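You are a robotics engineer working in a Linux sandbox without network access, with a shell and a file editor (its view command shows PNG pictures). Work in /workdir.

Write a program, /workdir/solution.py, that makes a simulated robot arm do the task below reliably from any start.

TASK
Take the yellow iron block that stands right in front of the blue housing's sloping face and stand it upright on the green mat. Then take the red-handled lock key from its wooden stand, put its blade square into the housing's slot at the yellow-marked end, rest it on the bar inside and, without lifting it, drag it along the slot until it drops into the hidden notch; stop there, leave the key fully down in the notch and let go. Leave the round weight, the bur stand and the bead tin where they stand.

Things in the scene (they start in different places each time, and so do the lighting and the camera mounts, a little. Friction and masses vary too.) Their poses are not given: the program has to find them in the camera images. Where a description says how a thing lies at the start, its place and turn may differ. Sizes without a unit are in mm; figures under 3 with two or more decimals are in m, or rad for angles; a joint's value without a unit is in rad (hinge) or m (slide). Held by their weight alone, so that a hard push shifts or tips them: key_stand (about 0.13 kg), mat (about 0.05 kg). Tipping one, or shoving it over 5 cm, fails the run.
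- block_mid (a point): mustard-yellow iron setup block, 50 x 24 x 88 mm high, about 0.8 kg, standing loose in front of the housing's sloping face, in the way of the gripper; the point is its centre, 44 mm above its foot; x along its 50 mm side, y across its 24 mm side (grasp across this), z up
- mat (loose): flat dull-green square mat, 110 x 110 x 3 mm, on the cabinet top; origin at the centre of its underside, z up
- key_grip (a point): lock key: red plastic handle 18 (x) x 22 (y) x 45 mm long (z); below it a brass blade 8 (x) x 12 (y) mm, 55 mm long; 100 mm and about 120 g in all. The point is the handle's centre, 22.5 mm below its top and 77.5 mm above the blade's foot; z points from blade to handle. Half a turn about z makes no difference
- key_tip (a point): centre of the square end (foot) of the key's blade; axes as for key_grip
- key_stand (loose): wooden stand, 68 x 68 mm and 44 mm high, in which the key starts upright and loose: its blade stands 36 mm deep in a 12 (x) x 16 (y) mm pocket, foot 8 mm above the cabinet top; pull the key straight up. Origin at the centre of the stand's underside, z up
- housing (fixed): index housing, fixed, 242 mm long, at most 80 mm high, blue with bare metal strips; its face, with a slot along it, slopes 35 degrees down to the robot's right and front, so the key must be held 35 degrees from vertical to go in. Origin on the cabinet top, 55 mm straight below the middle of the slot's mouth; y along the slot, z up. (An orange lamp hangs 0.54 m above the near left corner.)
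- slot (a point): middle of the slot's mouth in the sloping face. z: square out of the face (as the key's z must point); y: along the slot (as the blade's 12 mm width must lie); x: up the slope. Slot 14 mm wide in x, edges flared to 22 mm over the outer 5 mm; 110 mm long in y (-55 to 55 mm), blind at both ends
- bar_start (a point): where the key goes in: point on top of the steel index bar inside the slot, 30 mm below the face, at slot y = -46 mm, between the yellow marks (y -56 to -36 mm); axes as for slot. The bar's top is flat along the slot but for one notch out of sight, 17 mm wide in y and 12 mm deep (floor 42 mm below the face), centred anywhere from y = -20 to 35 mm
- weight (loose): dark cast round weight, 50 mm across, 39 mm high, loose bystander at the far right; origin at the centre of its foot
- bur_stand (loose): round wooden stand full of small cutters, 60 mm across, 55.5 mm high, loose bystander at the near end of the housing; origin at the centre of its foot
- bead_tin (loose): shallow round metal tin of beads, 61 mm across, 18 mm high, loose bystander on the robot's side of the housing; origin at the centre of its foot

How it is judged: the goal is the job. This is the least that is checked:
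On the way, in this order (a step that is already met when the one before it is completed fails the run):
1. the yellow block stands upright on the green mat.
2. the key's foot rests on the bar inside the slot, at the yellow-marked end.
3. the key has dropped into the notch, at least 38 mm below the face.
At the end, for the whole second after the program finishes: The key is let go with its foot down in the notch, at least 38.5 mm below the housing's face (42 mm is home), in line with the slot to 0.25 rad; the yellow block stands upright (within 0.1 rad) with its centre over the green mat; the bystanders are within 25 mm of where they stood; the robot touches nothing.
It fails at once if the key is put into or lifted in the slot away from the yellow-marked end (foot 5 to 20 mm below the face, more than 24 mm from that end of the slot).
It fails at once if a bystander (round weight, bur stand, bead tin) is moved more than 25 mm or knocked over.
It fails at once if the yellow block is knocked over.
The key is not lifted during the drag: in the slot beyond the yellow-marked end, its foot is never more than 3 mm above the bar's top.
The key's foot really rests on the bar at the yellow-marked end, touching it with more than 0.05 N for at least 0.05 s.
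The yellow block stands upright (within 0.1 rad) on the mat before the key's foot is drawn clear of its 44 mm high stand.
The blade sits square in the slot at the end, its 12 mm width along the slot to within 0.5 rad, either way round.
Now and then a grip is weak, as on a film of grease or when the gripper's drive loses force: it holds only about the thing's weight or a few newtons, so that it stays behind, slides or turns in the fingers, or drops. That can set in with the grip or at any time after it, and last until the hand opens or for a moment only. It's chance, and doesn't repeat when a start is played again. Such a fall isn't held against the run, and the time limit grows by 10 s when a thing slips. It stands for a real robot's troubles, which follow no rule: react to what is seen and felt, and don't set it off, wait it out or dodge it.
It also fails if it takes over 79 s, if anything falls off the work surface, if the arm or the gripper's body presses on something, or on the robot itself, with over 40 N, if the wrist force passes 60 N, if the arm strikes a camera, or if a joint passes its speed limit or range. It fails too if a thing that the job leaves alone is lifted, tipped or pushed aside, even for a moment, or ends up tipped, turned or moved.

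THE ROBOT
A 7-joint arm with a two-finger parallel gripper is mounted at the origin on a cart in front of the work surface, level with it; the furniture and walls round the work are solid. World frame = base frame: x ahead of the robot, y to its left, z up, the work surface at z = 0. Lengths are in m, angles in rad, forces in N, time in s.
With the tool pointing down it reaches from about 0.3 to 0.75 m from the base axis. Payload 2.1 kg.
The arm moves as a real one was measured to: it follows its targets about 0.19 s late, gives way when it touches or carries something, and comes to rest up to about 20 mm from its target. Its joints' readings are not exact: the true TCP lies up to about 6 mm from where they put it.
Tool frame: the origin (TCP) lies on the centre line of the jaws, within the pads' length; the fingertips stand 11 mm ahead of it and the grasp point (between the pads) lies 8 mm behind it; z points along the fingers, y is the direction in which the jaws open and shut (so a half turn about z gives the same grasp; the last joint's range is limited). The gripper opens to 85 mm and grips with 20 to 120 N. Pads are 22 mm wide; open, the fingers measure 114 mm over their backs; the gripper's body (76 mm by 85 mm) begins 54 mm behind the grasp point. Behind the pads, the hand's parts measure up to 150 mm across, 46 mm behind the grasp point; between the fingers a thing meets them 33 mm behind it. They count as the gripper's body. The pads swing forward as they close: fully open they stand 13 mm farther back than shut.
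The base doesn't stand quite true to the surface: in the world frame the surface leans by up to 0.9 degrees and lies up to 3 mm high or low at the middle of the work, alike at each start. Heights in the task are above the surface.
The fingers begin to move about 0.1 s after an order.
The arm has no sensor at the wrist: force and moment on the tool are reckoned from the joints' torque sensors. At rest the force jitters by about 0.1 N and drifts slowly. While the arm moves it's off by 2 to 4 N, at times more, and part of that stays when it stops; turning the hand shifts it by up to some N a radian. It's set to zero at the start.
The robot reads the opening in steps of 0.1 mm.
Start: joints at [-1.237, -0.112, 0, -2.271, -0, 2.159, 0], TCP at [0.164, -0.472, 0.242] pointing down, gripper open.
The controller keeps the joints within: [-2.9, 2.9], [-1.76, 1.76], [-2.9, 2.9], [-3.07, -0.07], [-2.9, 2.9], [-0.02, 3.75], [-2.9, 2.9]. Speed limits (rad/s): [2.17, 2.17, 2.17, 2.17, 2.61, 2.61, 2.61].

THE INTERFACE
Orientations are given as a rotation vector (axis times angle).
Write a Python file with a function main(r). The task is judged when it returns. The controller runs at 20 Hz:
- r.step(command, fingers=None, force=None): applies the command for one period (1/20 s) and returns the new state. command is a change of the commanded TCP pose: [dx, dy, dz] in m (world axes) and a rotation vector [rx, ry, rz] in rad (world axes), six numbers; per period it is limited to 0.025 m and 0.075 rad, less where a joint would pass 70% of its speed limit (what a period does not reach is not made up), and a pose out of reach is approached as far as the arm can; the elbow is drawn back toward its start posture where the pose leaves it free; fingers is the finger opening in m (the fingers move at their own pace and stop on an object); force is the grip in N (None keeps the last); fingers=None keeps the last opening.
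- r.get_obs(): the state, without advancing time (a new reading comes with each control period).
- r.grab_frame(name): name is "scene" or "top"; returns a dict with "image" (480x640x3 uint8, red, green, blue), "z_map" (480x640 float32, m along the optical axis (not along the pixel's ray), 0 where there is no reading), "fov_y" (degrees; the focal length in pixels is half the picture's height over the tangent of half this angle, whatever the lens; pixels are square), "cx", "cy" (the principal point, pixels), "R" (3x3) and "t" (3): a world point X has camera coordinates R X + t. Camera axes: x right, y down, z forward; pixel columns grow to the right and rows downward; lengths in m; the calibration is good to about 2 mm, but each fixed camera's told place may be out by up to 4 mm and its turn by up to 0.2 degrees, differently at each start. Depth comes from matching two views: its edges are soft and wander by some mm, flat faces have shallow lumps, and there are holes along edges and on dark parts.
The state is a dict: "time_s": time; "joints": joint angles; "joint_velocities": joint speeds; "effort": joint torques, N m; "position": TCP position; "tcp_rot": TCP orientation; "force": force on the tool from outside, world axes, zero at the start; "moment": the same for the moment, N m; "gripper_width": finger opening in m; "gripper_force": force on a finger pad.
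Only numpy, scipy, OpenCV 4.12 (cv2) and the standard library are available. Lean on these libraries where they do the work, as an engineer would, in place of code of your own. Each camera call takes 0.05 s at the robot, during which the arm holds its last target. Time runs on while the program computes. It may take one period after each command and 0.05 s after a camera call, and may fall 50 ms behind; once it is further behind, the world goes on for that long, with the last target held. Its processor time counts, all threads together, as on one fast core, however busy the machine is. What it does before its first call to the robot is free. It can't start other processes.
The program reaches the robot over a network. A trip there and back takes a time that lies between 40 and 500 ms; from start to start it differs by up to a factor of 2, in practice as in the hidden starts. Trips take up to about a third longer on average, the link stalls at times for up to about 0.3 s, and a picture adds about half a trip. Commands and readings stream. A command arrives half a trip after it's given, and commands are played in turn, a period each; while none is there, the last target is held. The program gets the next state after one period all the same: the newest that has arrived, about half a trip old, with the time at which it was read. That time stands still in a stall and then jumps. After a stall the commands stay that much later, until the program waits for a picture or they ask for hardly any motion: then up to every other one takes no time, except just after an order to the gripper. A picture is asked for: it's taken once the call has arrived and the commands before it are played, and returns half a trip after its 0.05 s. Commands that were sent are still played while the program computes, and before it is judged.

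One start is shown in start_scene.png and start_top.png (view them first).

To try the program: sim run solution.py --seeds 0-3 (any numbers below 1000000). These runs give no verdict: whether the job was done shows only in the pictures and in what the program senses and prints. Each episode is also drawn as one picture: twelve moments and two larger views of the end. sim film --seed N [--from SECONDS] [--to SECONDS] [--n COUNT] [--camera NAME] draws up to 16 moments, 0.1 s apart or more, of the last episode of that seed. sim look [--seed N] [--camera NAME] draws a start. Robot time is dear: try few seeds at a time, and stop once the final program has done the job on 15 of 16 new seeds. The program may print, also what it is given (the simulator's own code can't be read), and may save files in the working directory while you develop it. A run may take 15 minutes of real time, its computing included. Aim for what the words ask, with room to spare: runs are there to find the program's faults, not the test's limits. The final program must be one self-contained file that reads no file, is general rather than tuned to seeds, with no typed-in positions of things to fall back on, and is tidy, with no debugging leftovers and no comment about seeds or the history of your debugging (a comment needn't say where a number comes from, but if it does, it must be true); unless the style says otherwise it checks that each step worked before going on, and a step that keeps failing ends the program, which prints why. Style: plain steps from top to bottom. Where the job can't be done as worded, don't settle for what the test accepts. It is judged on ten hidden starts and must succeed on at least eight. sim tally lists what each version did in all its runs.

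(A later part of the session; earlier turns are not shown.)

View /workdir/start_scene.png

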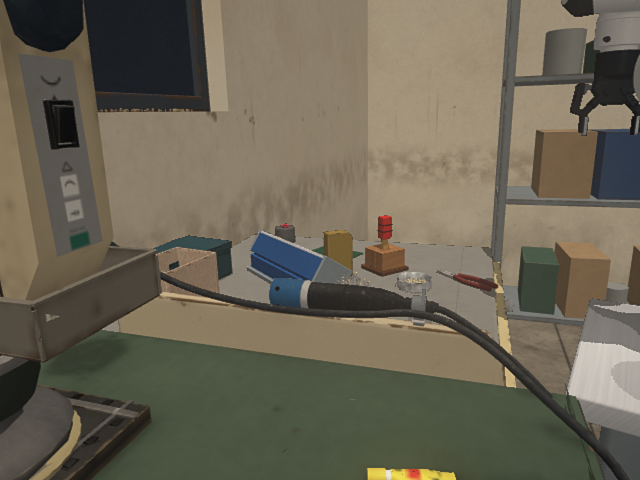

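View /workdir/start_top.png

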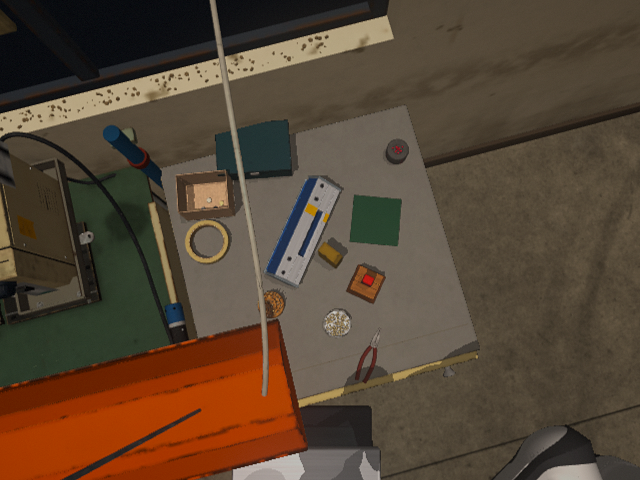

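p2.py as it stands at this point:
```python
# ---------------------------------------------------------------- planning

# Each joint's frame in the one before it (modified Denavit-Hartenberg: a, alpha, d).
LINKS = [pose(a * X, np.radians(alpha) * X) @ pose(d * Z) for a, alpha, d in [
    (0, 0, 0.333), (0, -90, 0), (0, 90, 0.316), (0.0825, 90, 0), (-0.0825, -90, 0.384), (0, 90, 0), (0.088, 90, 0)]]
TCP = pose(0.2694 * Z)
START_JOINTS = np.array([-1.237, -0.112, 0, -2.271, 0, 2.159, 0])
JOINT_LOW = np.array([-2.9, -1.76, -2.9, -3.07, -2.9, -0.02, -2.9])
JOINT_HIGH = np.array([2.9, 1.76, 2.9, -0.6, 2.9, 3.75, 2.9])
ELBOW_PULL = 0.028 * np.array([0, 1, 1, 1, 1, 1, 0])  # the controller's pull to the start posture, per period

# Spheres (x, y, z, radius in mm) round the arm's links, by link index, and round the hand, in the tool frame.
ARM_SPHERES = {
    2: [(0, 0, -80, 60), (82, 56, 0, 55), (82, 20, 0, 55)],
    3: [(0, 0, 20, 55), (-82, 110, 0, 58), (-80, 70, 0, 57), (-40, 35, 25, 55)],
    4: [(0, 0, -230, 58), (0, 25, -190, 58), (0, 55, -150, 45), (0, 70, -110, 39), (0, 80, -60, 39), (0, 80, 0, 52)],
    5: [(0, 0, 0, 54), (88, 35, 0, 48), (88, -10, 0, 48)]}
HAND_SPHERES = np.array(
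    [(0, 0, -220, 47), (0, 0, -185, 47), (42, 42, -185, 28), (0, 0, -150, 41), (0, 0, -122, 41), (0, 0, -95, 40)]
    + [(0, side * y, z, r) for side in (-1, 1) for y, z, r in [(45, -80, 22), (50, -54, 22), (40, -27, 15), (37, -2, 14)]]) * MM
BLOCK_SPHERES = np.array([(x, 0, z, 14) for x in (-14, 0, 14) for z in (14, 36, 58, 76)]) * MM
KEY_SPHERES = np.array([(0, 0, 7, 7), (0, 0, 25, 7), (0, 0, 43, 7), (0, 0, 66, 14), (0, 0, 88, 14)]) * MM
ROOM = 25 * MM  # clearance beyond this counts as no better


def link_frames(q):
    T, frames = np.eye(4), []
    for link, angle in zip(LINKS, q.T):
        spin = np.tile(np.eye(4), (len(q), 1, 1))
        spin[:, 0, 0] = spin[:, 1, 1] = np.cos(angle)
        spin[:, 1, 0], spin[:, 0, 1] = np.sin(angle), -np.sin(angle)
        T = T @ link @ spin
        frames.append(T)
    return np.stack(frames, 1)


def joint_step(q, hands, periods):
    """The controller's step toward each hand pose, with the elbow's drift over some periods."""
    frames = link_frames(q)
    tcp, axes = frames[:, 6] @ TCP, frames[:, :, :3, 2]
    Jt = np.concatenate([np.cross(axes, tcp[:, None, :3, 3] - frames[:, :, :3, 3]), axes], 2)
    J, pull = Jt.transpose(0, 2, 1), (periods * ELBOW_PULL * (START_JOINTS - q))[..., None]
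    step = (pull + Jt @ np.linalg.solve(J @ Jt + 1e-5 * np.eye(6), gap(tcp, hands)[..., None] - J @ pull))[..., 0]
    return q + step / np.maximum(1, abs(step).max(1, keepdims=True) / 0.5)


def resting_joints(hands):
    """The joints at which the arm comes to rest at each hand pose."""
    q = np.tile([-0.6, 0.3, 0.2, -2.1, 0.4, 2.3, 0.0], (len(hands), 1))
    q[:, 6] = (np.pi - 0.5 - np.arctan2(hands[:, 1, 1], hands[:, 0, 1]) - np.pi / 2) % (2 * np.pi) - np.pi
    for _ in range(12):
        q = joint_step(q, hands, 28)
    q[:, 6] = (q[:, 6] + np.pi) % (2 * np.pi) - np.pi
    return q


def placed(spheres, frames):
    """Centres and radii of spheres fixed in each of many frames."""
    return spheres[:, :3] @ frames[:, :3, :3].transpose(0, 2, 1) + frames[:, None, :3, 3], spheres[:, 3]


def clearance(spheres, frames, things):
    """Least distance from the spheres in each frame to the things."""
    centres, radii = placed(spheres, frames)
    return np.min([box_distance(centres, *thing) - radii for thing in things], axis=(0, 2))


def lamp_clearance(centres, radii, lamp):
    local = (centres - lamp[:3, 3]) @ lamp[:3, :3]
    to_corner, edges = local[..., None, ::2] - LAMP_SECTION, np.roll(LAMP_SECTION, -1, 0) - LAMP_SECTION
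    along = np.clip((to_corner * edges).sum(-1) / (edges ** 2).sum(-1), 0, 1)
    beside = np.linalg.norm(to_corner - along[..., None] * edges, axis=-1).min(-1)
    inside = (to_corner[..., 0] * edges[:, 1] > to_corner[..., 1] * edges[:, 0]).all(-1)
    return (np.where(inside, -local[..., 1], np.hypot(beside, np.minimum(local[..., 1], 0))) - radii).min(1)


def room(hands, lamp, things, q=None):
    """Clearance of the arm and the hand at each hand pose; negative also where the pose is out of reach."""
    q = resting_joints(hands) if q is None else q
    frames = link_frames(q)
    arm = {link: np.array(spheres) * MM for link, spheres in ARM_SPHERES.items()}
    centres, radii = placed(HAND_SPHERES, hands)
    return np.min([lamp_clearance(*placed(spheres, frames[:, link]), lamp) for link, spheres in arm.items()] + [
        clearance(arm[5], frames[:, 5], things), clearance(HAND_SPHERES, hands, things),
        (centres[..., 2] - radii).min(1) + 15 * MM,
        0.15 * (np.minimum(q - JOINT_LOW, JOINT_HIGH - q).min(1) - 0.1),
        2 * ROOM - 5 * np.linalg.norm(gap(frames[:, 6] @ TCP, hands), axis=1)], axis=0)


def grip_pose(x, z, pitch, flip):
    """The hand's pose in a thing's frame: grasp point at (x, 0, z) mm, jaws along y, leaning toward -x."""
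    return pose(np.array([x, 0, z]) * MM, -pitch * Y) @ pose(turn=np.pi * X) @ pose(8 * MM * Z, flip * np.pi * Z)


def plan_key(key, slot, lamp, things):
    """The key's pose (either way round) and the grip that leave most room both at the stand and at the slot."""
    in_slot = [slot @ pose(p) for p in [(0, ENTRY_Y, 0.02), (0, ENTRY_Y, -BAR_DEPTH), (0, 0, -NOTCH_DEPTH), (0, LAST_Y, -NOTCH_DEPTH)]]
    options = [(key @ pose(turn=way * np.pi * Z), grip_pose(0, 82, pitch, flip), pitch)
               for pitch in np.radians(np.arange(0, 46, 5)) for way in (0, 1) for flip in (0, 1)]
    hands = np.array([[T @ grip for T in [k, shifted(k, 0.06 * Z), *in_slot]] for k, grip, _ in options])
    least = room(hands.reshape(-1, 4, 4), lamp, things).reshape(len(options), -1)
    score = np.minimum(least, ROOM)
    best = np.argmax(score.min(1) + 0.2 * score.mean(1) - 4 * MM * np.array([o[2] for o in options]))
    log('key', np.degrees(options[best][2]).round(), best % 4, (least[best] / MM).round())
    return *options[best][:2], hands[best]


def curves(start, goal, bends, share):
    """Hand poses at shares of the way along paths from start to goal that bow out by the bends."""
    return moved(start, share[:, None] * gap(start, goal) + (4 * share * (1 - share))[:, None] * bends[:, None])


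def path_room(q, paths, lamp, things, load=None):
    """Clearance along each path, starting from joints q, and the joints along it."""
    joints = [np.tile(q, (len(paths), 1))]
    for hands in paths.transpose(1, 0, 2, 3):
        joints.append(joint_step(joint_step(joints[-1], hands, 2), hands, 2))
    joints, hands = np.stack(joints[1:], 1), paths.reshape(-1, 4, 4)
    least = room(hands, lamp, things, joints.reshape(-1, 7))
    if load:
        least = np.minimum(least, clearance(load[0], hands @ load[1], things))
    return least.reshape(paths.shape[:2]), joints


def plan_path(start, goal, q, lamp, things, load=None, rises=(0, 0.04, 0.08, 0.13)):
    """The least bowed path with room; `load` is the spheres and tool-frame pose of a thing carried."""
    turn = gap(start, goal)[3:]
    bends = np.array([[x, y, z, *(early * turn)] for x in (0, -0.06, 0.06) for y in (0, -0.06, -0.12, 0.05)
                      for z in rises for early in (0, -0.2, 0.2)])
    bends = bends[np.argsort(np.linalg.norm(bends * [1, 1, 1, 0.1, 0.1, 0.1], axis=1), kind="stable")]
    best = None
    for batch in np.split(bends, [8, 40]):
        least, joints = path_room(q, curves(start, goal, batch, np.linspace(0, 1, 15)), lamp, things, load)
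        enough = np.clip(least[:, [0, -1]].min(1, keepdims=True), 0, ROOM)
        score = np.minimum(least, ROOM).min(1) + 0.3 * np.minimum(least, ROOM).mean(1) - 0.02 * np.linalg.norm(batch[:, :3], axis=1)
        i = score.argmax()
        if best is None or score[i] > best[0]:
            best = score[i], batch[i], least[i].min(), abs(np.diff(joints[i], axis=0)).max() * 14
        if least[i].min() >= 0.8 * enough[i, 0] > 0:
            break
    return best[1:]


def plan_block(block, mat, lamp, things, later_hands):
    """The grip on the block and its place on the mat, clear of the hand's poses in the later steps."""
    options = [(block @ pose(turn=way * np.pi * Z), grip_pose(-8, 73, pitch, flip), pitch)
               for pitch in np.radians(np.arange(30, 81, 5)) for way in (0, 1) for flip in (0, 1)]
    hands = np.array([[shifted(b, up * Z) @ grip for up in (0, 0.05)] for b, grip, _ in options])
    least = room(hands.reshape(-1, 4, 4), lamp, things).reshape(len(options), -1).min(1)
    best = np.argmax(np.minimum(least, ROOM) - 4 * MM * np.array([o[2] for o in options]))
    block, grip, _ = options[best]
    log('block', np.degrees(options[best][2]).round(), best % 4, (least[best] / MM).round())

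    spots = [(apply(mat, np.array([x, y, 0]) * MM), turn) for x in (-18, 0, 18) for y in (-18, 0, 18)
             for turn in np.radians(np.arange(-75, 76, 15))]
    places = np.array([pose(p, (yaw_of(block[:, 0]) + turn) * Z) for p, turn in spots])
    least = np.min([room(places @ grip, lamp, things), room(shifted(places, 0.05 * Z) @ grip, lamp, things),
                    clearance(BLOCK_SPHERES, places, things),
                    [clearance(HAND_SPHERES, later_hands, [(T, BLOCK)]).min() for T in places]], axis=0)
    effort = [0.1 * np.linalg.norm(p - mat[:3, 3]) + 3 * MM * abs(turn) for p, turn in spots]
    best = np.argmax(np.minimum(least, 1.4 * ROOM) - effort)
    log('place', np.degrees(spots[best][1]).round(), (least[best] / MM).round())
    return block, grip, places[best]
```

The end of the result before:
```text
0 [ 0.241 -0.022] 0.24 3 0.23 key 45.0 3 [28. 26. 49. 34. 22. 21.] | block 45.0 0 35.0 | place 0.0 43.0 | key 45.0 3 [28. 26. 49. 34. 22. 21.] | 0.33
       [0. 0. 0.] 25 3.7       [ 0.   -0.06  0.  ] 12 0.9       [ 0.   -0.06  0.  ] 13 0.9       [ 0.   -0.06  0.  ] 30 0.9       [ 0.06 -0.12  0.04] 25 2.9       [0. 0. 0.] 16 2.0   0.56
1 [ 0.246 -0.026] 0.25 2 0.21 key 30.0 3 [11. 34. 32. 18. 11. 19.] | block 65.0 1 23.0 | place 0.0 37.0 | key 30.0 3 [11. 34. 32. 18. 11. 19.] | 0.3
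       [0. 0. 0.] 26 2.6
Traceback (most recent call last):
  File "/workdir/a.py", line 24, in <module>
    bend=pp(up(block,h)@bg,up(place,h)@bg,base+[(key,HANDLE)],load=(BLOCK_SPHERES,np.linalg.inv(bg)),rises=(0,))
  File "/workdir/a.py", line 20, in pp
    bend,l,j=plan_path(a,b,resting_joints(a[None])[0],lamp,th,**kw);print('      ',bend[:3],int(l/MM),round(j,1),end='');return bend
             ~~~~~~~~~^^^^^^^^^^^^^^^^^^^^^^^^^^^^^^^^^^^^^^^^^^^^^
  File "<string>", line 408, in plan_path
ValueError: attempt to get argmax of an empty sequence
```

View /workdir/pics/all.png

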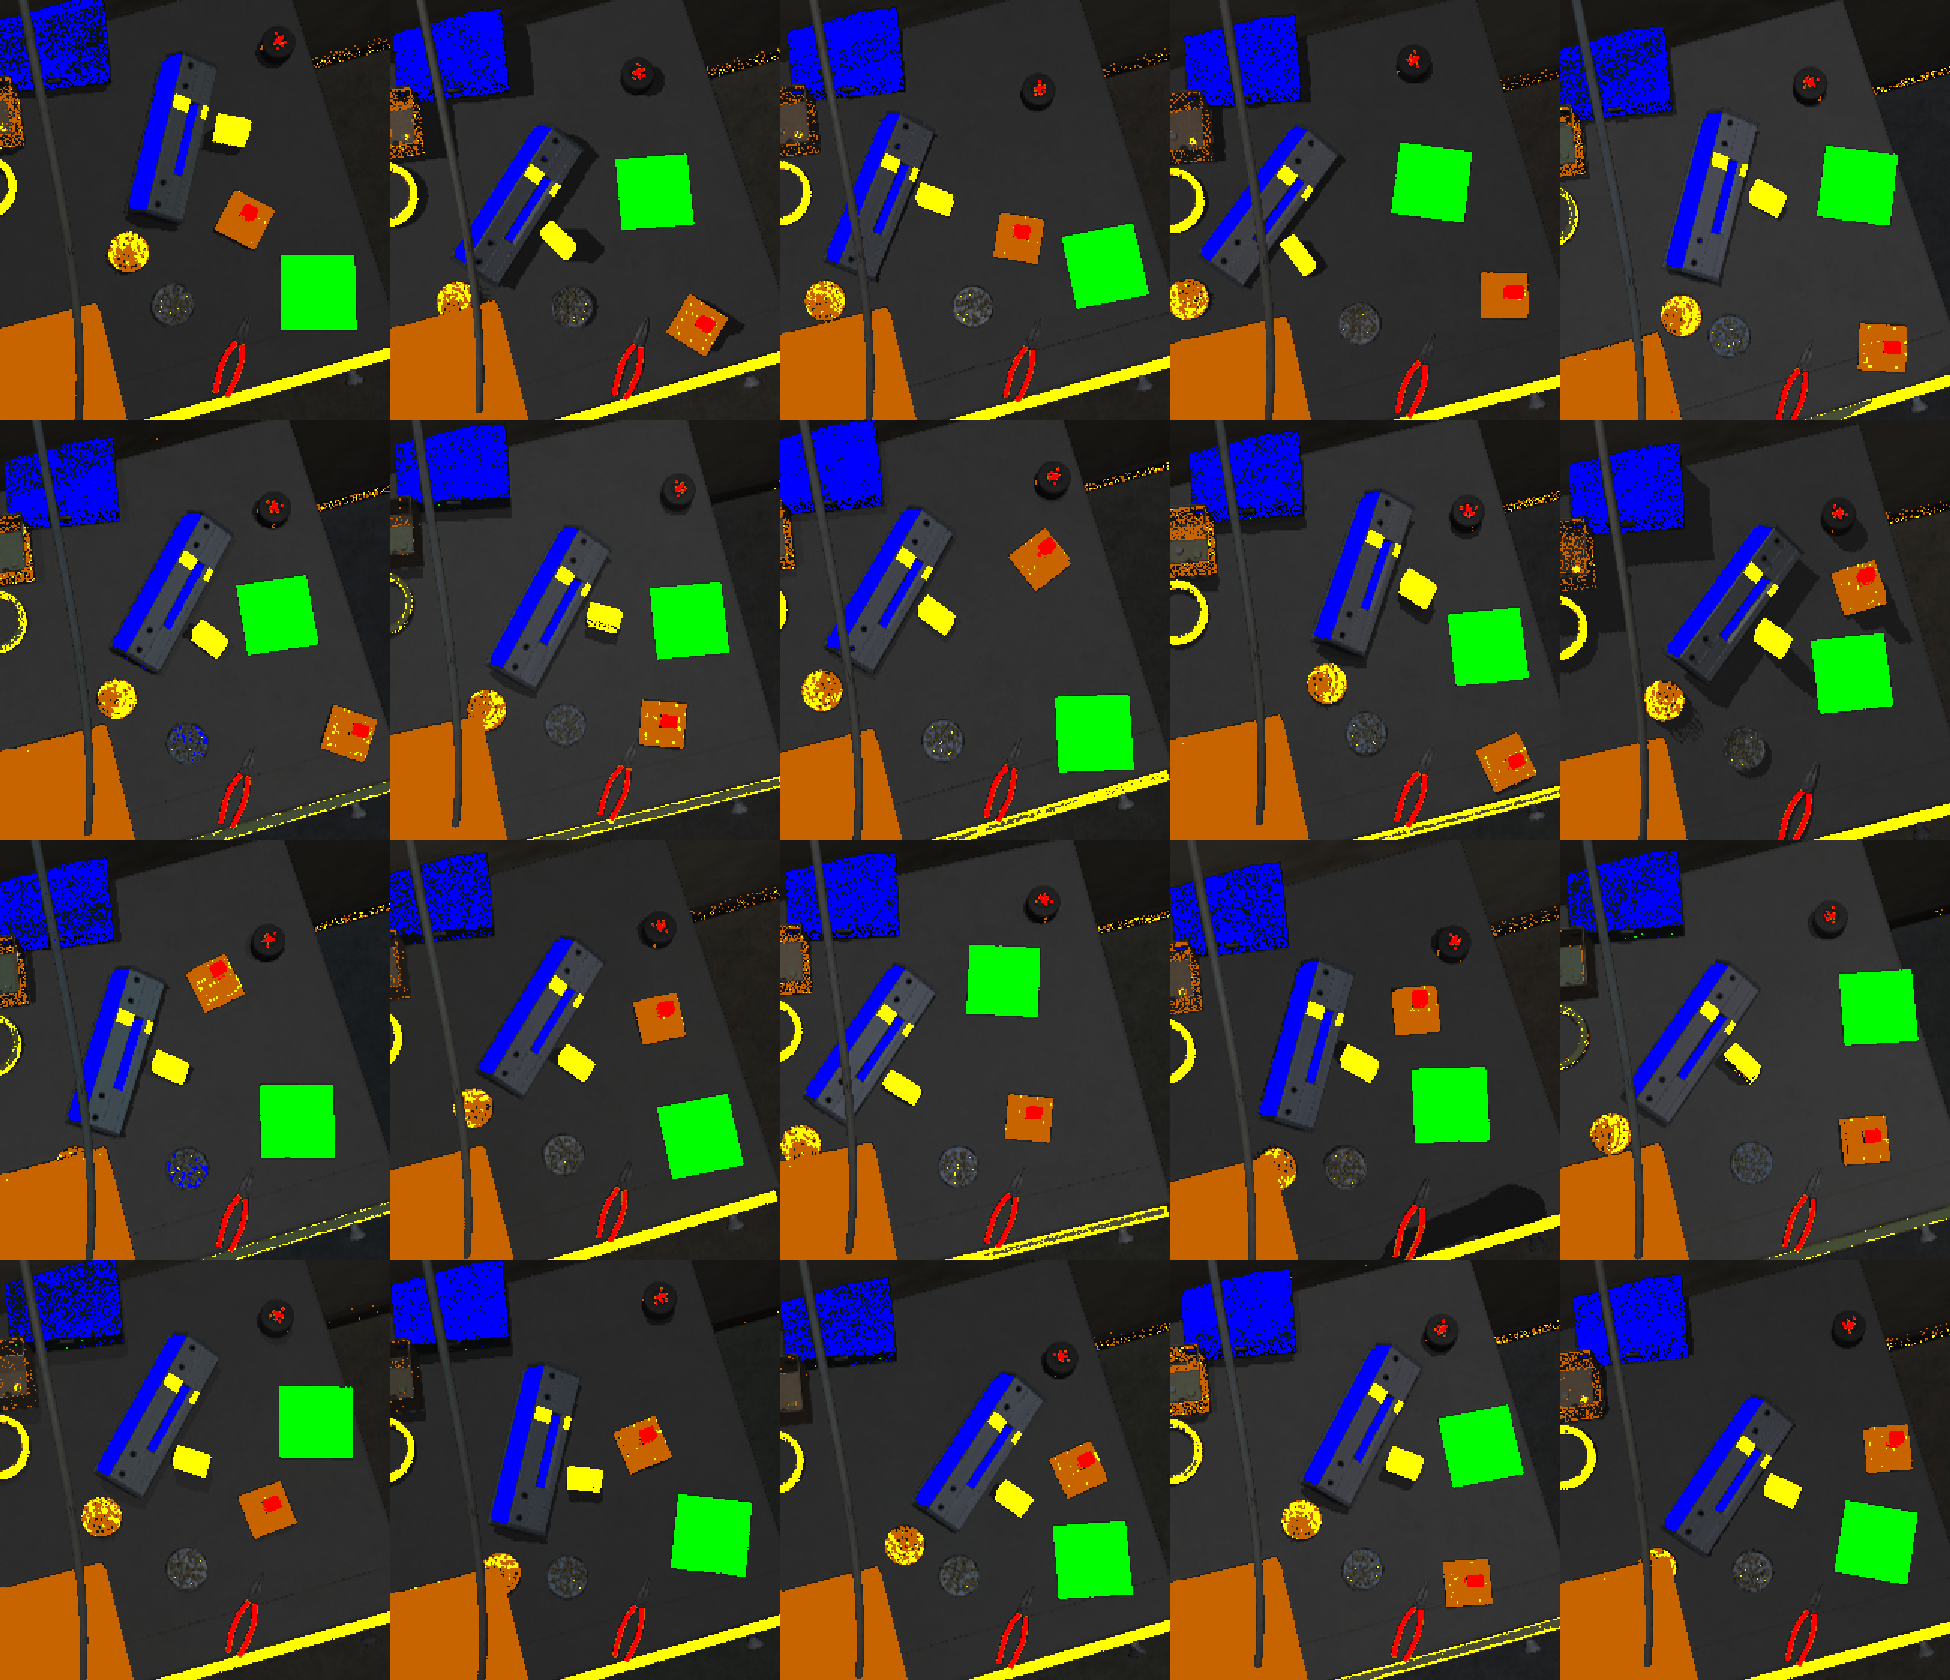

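```bash
cd /workdir; python - <<'E'
s=open('p2.py').read()
a=s.index("    bends = bends[np.argsort");b=s.index("def plan_block")
s=s[:a]+'''    least, joints = path_room(q, curves(start, goal, bends, np.linspace(0, 1, 15)), lamp, things, load)
    best = np.argmin(risk(least).mean(1) + np.linalg.norm(bends * [1, 1, 1, 0.03, 0.03, 0.03], axis=1))
    return bends[best], least[best], abs(np.diff(joints[best], axis=0)).max() * 14


'''+s[b:]
s=s.replace("ROOM = 25 * MM  # clearance beyond this counts as no better\n","")
s=s.replace("2 * ROOM - 5","0.08 - 8")
s=s.replace('''def grip_pose''','''def risk(least):
    """The cost of a clearance: 1 at 10 mm, falling off quickly with more room."""
    return np.exp(np.minimum((10 * MM - least) / (6 * MM), 50))


def grip_pose''')
s=s.replace('''    score = np.minimum(least, ROOM)
    best = np.argmax(score.min(1) + 0.2 * score.mean(1) - 4 * MM * np.array([o[2] for o in options]))''','''    best = np.argmin(risk(least).mean(1) + 0.5 * np.array([o[2] for o in options]))''')
s=s.replace("np.argmax(np.minimum(least, ROOM) - 4 * MM * np.array([o[2] for o in options]))","np.argmin(risk(least) + 0.3 * np.array([o[2] for o in options]))")
s=s.replace("effort = [0.1 * np.linalg.norm(p - mat[:3, 3]) + 3 * MM * abs(turn) for","effort = [2 * np.linalg.norm(p - mat[:3, 3]) + 0.05 * abs(turn) for").replace("np.argmax(np.minimum(least, 1.4 * ROOM) - effort)","np.argmin(risk(least) + effort)")
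open('p2.py','w').write(s)
E
sed -i 's/int(l\/MM)/int(l[0]\/MM),int(l[2:-1].min()\/MM)/' a.py; OMP_NUM_THREADS=1 python a.py
```

View /workdir/pics/all.png

```text
0 [ 0.241 -0.022] 0.24 3 0.23 key 45.0 3 [28. 26. 76. 34. 22. 21.] | block 45.0 0 35.0 | place 0.0 43.0 | key 45.0 3 [28. 26. 76. 34. 22. 21.] | 0.35
       [0. 0. 0.] 79 23 2.8       [ 0.   -0.06  0.  ] 12 22 0.9       [ 0.   -0.06  0.  ] 13 23 0.9       [ 0.   -0.06  0.  ] 30 40 0.9       [ 0.   -0.12  0.  ] 25 23 4.3       [-0.06  0.    0.04] 24 33 1.7   0.79
1 [ 0.246 -0.026] 0.25 2 0.17 key 25.0 3 [25. 51. 32. 10. 11. 21.] | block 65.0 1 23.0 | place 15.0 33.0 | key 25.0 3 [25. 51. 32. 10. 11. 21.] | 0.29
       [0. 0. 0.] 79 35 2.6       [0.06 0.   0.  ] 13 6 1.2       [0. 0. 0.] 14 15 1.0       [0. 0. 0.] 27 26 1.0       [0.   0.   0.04] 26 32 1.3       [0. 0. 0.] 24 24 1.8   0.73
2 [ 0.243 -0.028] 0.24 3 0.17 key 45.0 3 [19. -3. 43.  8.  2. 17.] | block 55.0 0 -4.0 | place 0.0 42.0 | key 45.0 3 [19. -3. 44. 10.  7. 22.] | 0.28
       [ 0.06 -0.06  0.  ] 79 27 4.8       [ 0.06 -0.12  0.  ] 0 -15 1.5       [ 0.06 -0.12  0.  ] 6 8 1.5       [-0.06  0.05  0.  ] 19 22 1.8       [ 0.06 -0.12  0.  ] 26 13 4.0       [0. 0. 0.] -3 23 2.3   0.77
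3 [ 0.246 -0.025] 0.24 2 0.2 key 45.0 1 [28. 54. 33. 34. 20. 10.] | block 80.0 1 21.0 | place 45.0 41.0 | key 45.0 1 [28. 54. 33. 34. 20. 10.] | 0.33
       [0. 0. 0.] 79 34 2.9       [0.06 0.   0.  ] 12 -20 2.3       [0.06 0.   0.  ] 14 3 2.3       [-0.06 -0.06  0.  ] 15 17 3.1       [0. 0. 0.] 28 20 3.4       [ 0.   -0.06  0.  ] 23 22 2.5   0.81
4 [ 0.24  -0.023] 0.22 4 0.18 key 20.0 3 [26. 61. 36. 32. 20. 18.] | block 60.0 0 28.0 | place 0.0 42.0 | key 20.0 3 [26. 61. 36. 32. 20. 18.] | 0.29
       [0. 0. 0.] 79 25 4.9       [0. 0. 0.] 12 30 0.5       [0. 0. 0.] 13 30 0.5       [0. 0. 0.] 32 35 0.5       [0.   0.   0.04] 26 35 2.2       [-0.06 -0.12  0.04] 24 24 2.3   0.78
5 [ 0.243 -0.025] 0.24 3 0.41 key 20.0 0 [26. 48. 36. 19. 20. 14.] | block 60.0 1 33.0 | place 15.0 24.0 | key 20.0 0 [26. 48. 36. 24. 20. 14.] | 0.52
       [0. 0. 0.] 79 34 1.9       [ 0.06 -0.06  0.  ] 14 18 1.6       [0. 0. 0.] 15 29 0.7       [0. 0. 0.] 36 36 0.7       [0.   0.   0.04] 26 33 1.7       [ 0.06 -0.06  0.04] 23 23 2.3   0.97
6 [ 0.243 -0.028] 0.25 4 0.17 key 20.0 3 [20. 26. 31. 26. 16. 18.] | block 55.0 0 30.0 | place 0.0 38.0 | key 20.0 3 [20. 26. 31. 26. 16. 18.] | 0.28
       [0. 0. 0.] 79 25 2.9       [0. 0. 0.] 12 27 0.5       [0. 0. 0.] 13 28 0.5       [0. 0. 0.] 34 39 0.5       [0.   0.   0.04] 26 36 2.4       [-0.06 -0.12  0.04] 24 13 1.9   0.71
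7 [ 0.242 -0.026] 0.24 3 0.22 key 40.0 1 [23. 11. 52. 33. 21. 21.] | block 75.0 1 31.0 | place 0.0 52.0 | key 40.0 1 [23. 11. 52. 33. 21. 21.] | 0.36
       [0. 0. 0.] 79 37 2.0       [0. 0. 0.] 10 50 0.5       [0. 0. 0.] 12 47 0.5       [0. 0. 0.] 29 41 0.5       [0. 0. 0.] 27 23 1.5       [0. 0. 0.] 11 22 1.7   0.82
8 [ 0.248 -0.024] 0.24 4 0.21 key 15.0 0 [26. 61. 44. 32. 20. 20.] | block 50.0 0 30.0 | place 0.0 45.0 | key 15.0 0 [26. 61. 44. 32. 20. 20.] | 0.35
       [0. 0. 0.] 79 28 4.1       [0. 0. 0.] 15 33 0.2       [0. 0. 0.] 16 33 0.2       [0. 0. 0.] 28 33 0.2       [0.   0.   0.04] 25 36 1.0       [0. 0. 0.] 24 19 2.5   0.86
9 [ 0.238 -0.026] 0.23 3 0.21 key 30.0 0 [14.  5. 47. 18. 18. 20.] | block 60.0 1 29.0 | place -45.0 26.0 | key 35.0 0 [27. 14. 47. 18. 11. 21.] | 0.33
       [0. 0. 0.] 79 33 1.7       [0. 0. 0.] 9 30 0.9       [0. 0. 0.] 11 30 0.9       [0. 0. 0.] 31 41 0.8       [ 0.06 -0.12  0.04] 26 -237 6.9       [0.   0.   0.04] 13 31 2.6   0.8
10 [ 0.243 -0.026] 0.24 2 0.44 key 35.0 0 [15.  3. 48. 33. 21. 21.] | block 65.0 1 30.0 | place 0.0 30.0 | key 35.0 0 [15.  3. 48. 33. 21. 21.] | 0.56
       [0. 0. 0.] 79 33 1.6       [0. 0. 0.] 14 42 0.4       [0. 0. 0.] 16 38 0.4       [0. 0. 0.] 33 38 0.4       [0.   0.   0.04] 26 25 4.4       [0.   0.   0.04] 3 26 2.9   1.01
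11 [ 0.243 -0.026] 0.24 2 0.19 key 30.0 0 [27. 33. 51. 33. 21. 21.] | block 65.0 1 33.0 | place 0.0 45.0 | key 30.0 0 [27. 33. 51. 33. 21. 21.] | 0.28
       [0. 0. 0.] 79 35 2.0       [0. 0. 0.] 13 43 0.4       [0. 0. 0.] 14 43 0.4       [0. 0. 0.] 35 49 0.4       [0.   0.   0.04] 26 32 2.3       [0.   0.   0.04] 23 32 2.0   0.68
12 [ 0.242 -0.023] 0.24 2 0.17 key 45.0 1 [-9. -7. 42. 15. 22. 21.] | block 60.0 1 13.0 | place 0.0 54.0 | key 45.0 1 [-9. -7. 42. 15. 22. 21.] | 0.28
       [0. 0. 0.] 79 30 2.2       [ 0.06 -0.12  0.  ] 9 0 1.8       [ 0.   -0.12  0.  ] 11 13 1.3       [ 0.   -0.12  0.  ] 6 15 1.3       [ 0.06 -0.12  0.  ] 26 12 2.1       [ 0.   -0.12  0.  ] -7 23 4.1   0.71
13 [ 0.241 -0.022] 0.23 4 0.19 key 25.0 3 [27. 25. 34. 31. 21. 16.] | block 60.0 0 27.0 | place 0.0 28.0 | key 25.0 3 [27. 25. 34. 31. 21. 16.] | 0.28
       [0. 0. 0.] 79 33 4.9       [0. 0. 0.] 12 31 0.3       [0. 0. 0.] 14 29 0.3       [0. 0. 0.] 32 34 0.3       [ 0.06 -0.12  0.  ] 26 6 3.7       [-0.06 -0.06  0.  ] 24 19 2.0   0.64
14 [ 0.243 -0.024] 0.24 3 0.15 key 40.0 1 [28. 38. 47. 33. 21. 21.] | block 55.0 0 14.0 | place 0.0 74.0 | key 40.0 1 [28. 38. 47. 33. 21. 21.] | 0.24
       [0. 0. 0.] 79 30 4.3       [ 0.   -0.12  0.  ] 13 13 1.5       [-0.06  0.    0.  ] 14 24 1.5       [-0.06  0.    0.  ] 17 27 1.5       [0.06 0.05 0.13] 26 -252 10.9       [0. 0. 0.] 23 18 2.0   0.67
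15 [ 0.243 -0.025] 0.24 3 0.16 key 40.0 0 [22. 16. 46. 19. 21. 21.] | block 50.0 0 9.0 | place 0.0 43.0 | key 40.0 0 [22. 16. 57. 33. 21. 21.] | 0.28
       [0. 0. 0.] 79 20 5.1       [ 0.06 -0.06  0.  ] 10 22 1.7       [0. 0. 0.] 11 15 1.2       [0. 0. 0.] 24 17 1.2       [0.   0.   0.04] 25 35 2.0       [ 0.   -0.06  0.04] 16 32 2.2   0.72
16 [ 0.24  -0.024] 0.24 3 0.2 key 25.0 1 [16. 15. 39. 33. 21. 21.] | block 45.0 0 2.0 | place 0.0 31.0 | key 25.0 1 [16. 15. 39. 33. 21. 21.] | 0.32
       [0. 0. 0.] 79 26 5.4       [-0.06  0.    0.  ] 7 19 1.0       [-0.06  0.    0.  ] 11 28 1.0       [0. 0. 0.] 19 23 0.3       [ 0.06 -0.12  0.  ] 25 -160 4.4       [ 0.   -0.06  0.04] 15 33 3.5   0.81
17 [ 0.245 -0.022] 0.24 4 0.18 key 20.0 0 [17. 39. 52. 32. 20. 20.] | block 30.0 0 20.0 | place 0.0 47.0 | key 20.0 0 [17. 39. 52. 32. 20. 20.] | 0.3
       [0. 0. 0.] 79 32 2.2       [0. 0. 0.] 13 18 0.2       [0. 0. 0.] 14 33 0.2       [0. 0. 0.] 32 41 0.2       [0.   0.   0.04] 24 36 1.0       [0.   0.   0.04] 24 31 1.3   0.81
18 [ 0.242 -0.028] 0.24 4 0.16 key 20.0 3 [26. 34. 46. 27. 20. 20.] | block 50.0 1 31.0 | place 0.0 35.0 | key 20.0 3 [26. 34. 46. 32. 20. 20.] | 0.26
       [0. 0. 0.] 79 28 1.2       [0. 0. 0.] 15 31 0.5       [0. 0. 0.] 16 31 0.5       [0. 0. 0.] 31 33 0.5       [0. 0. 0.] 25 22 1.5       [-0.06 -0.06  0.04] 24 18 2.2   0.75
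19 [ 0.245 -0.024] 0.24 2 0.2 key 25.0 1 [20. 29. 43. 31. 21. 21.] | block 30.0 0 23.0 | place 0.0 36.0 | key 25.0 1 [20. 29. 43. 31. 21. 21.] | 0.3
       [0. 0. 0.] 79 30 2.2       [0. 0. 0.] 12 33 0.2       [0. 0. 0.] 13 35 0.2       [0. 0. 0.] 25 35 0.2       [ 0.06 -0.12  0.  ] 24 -120 3.9       [0. 0. 0.] 24 22 2.3   0.73
```

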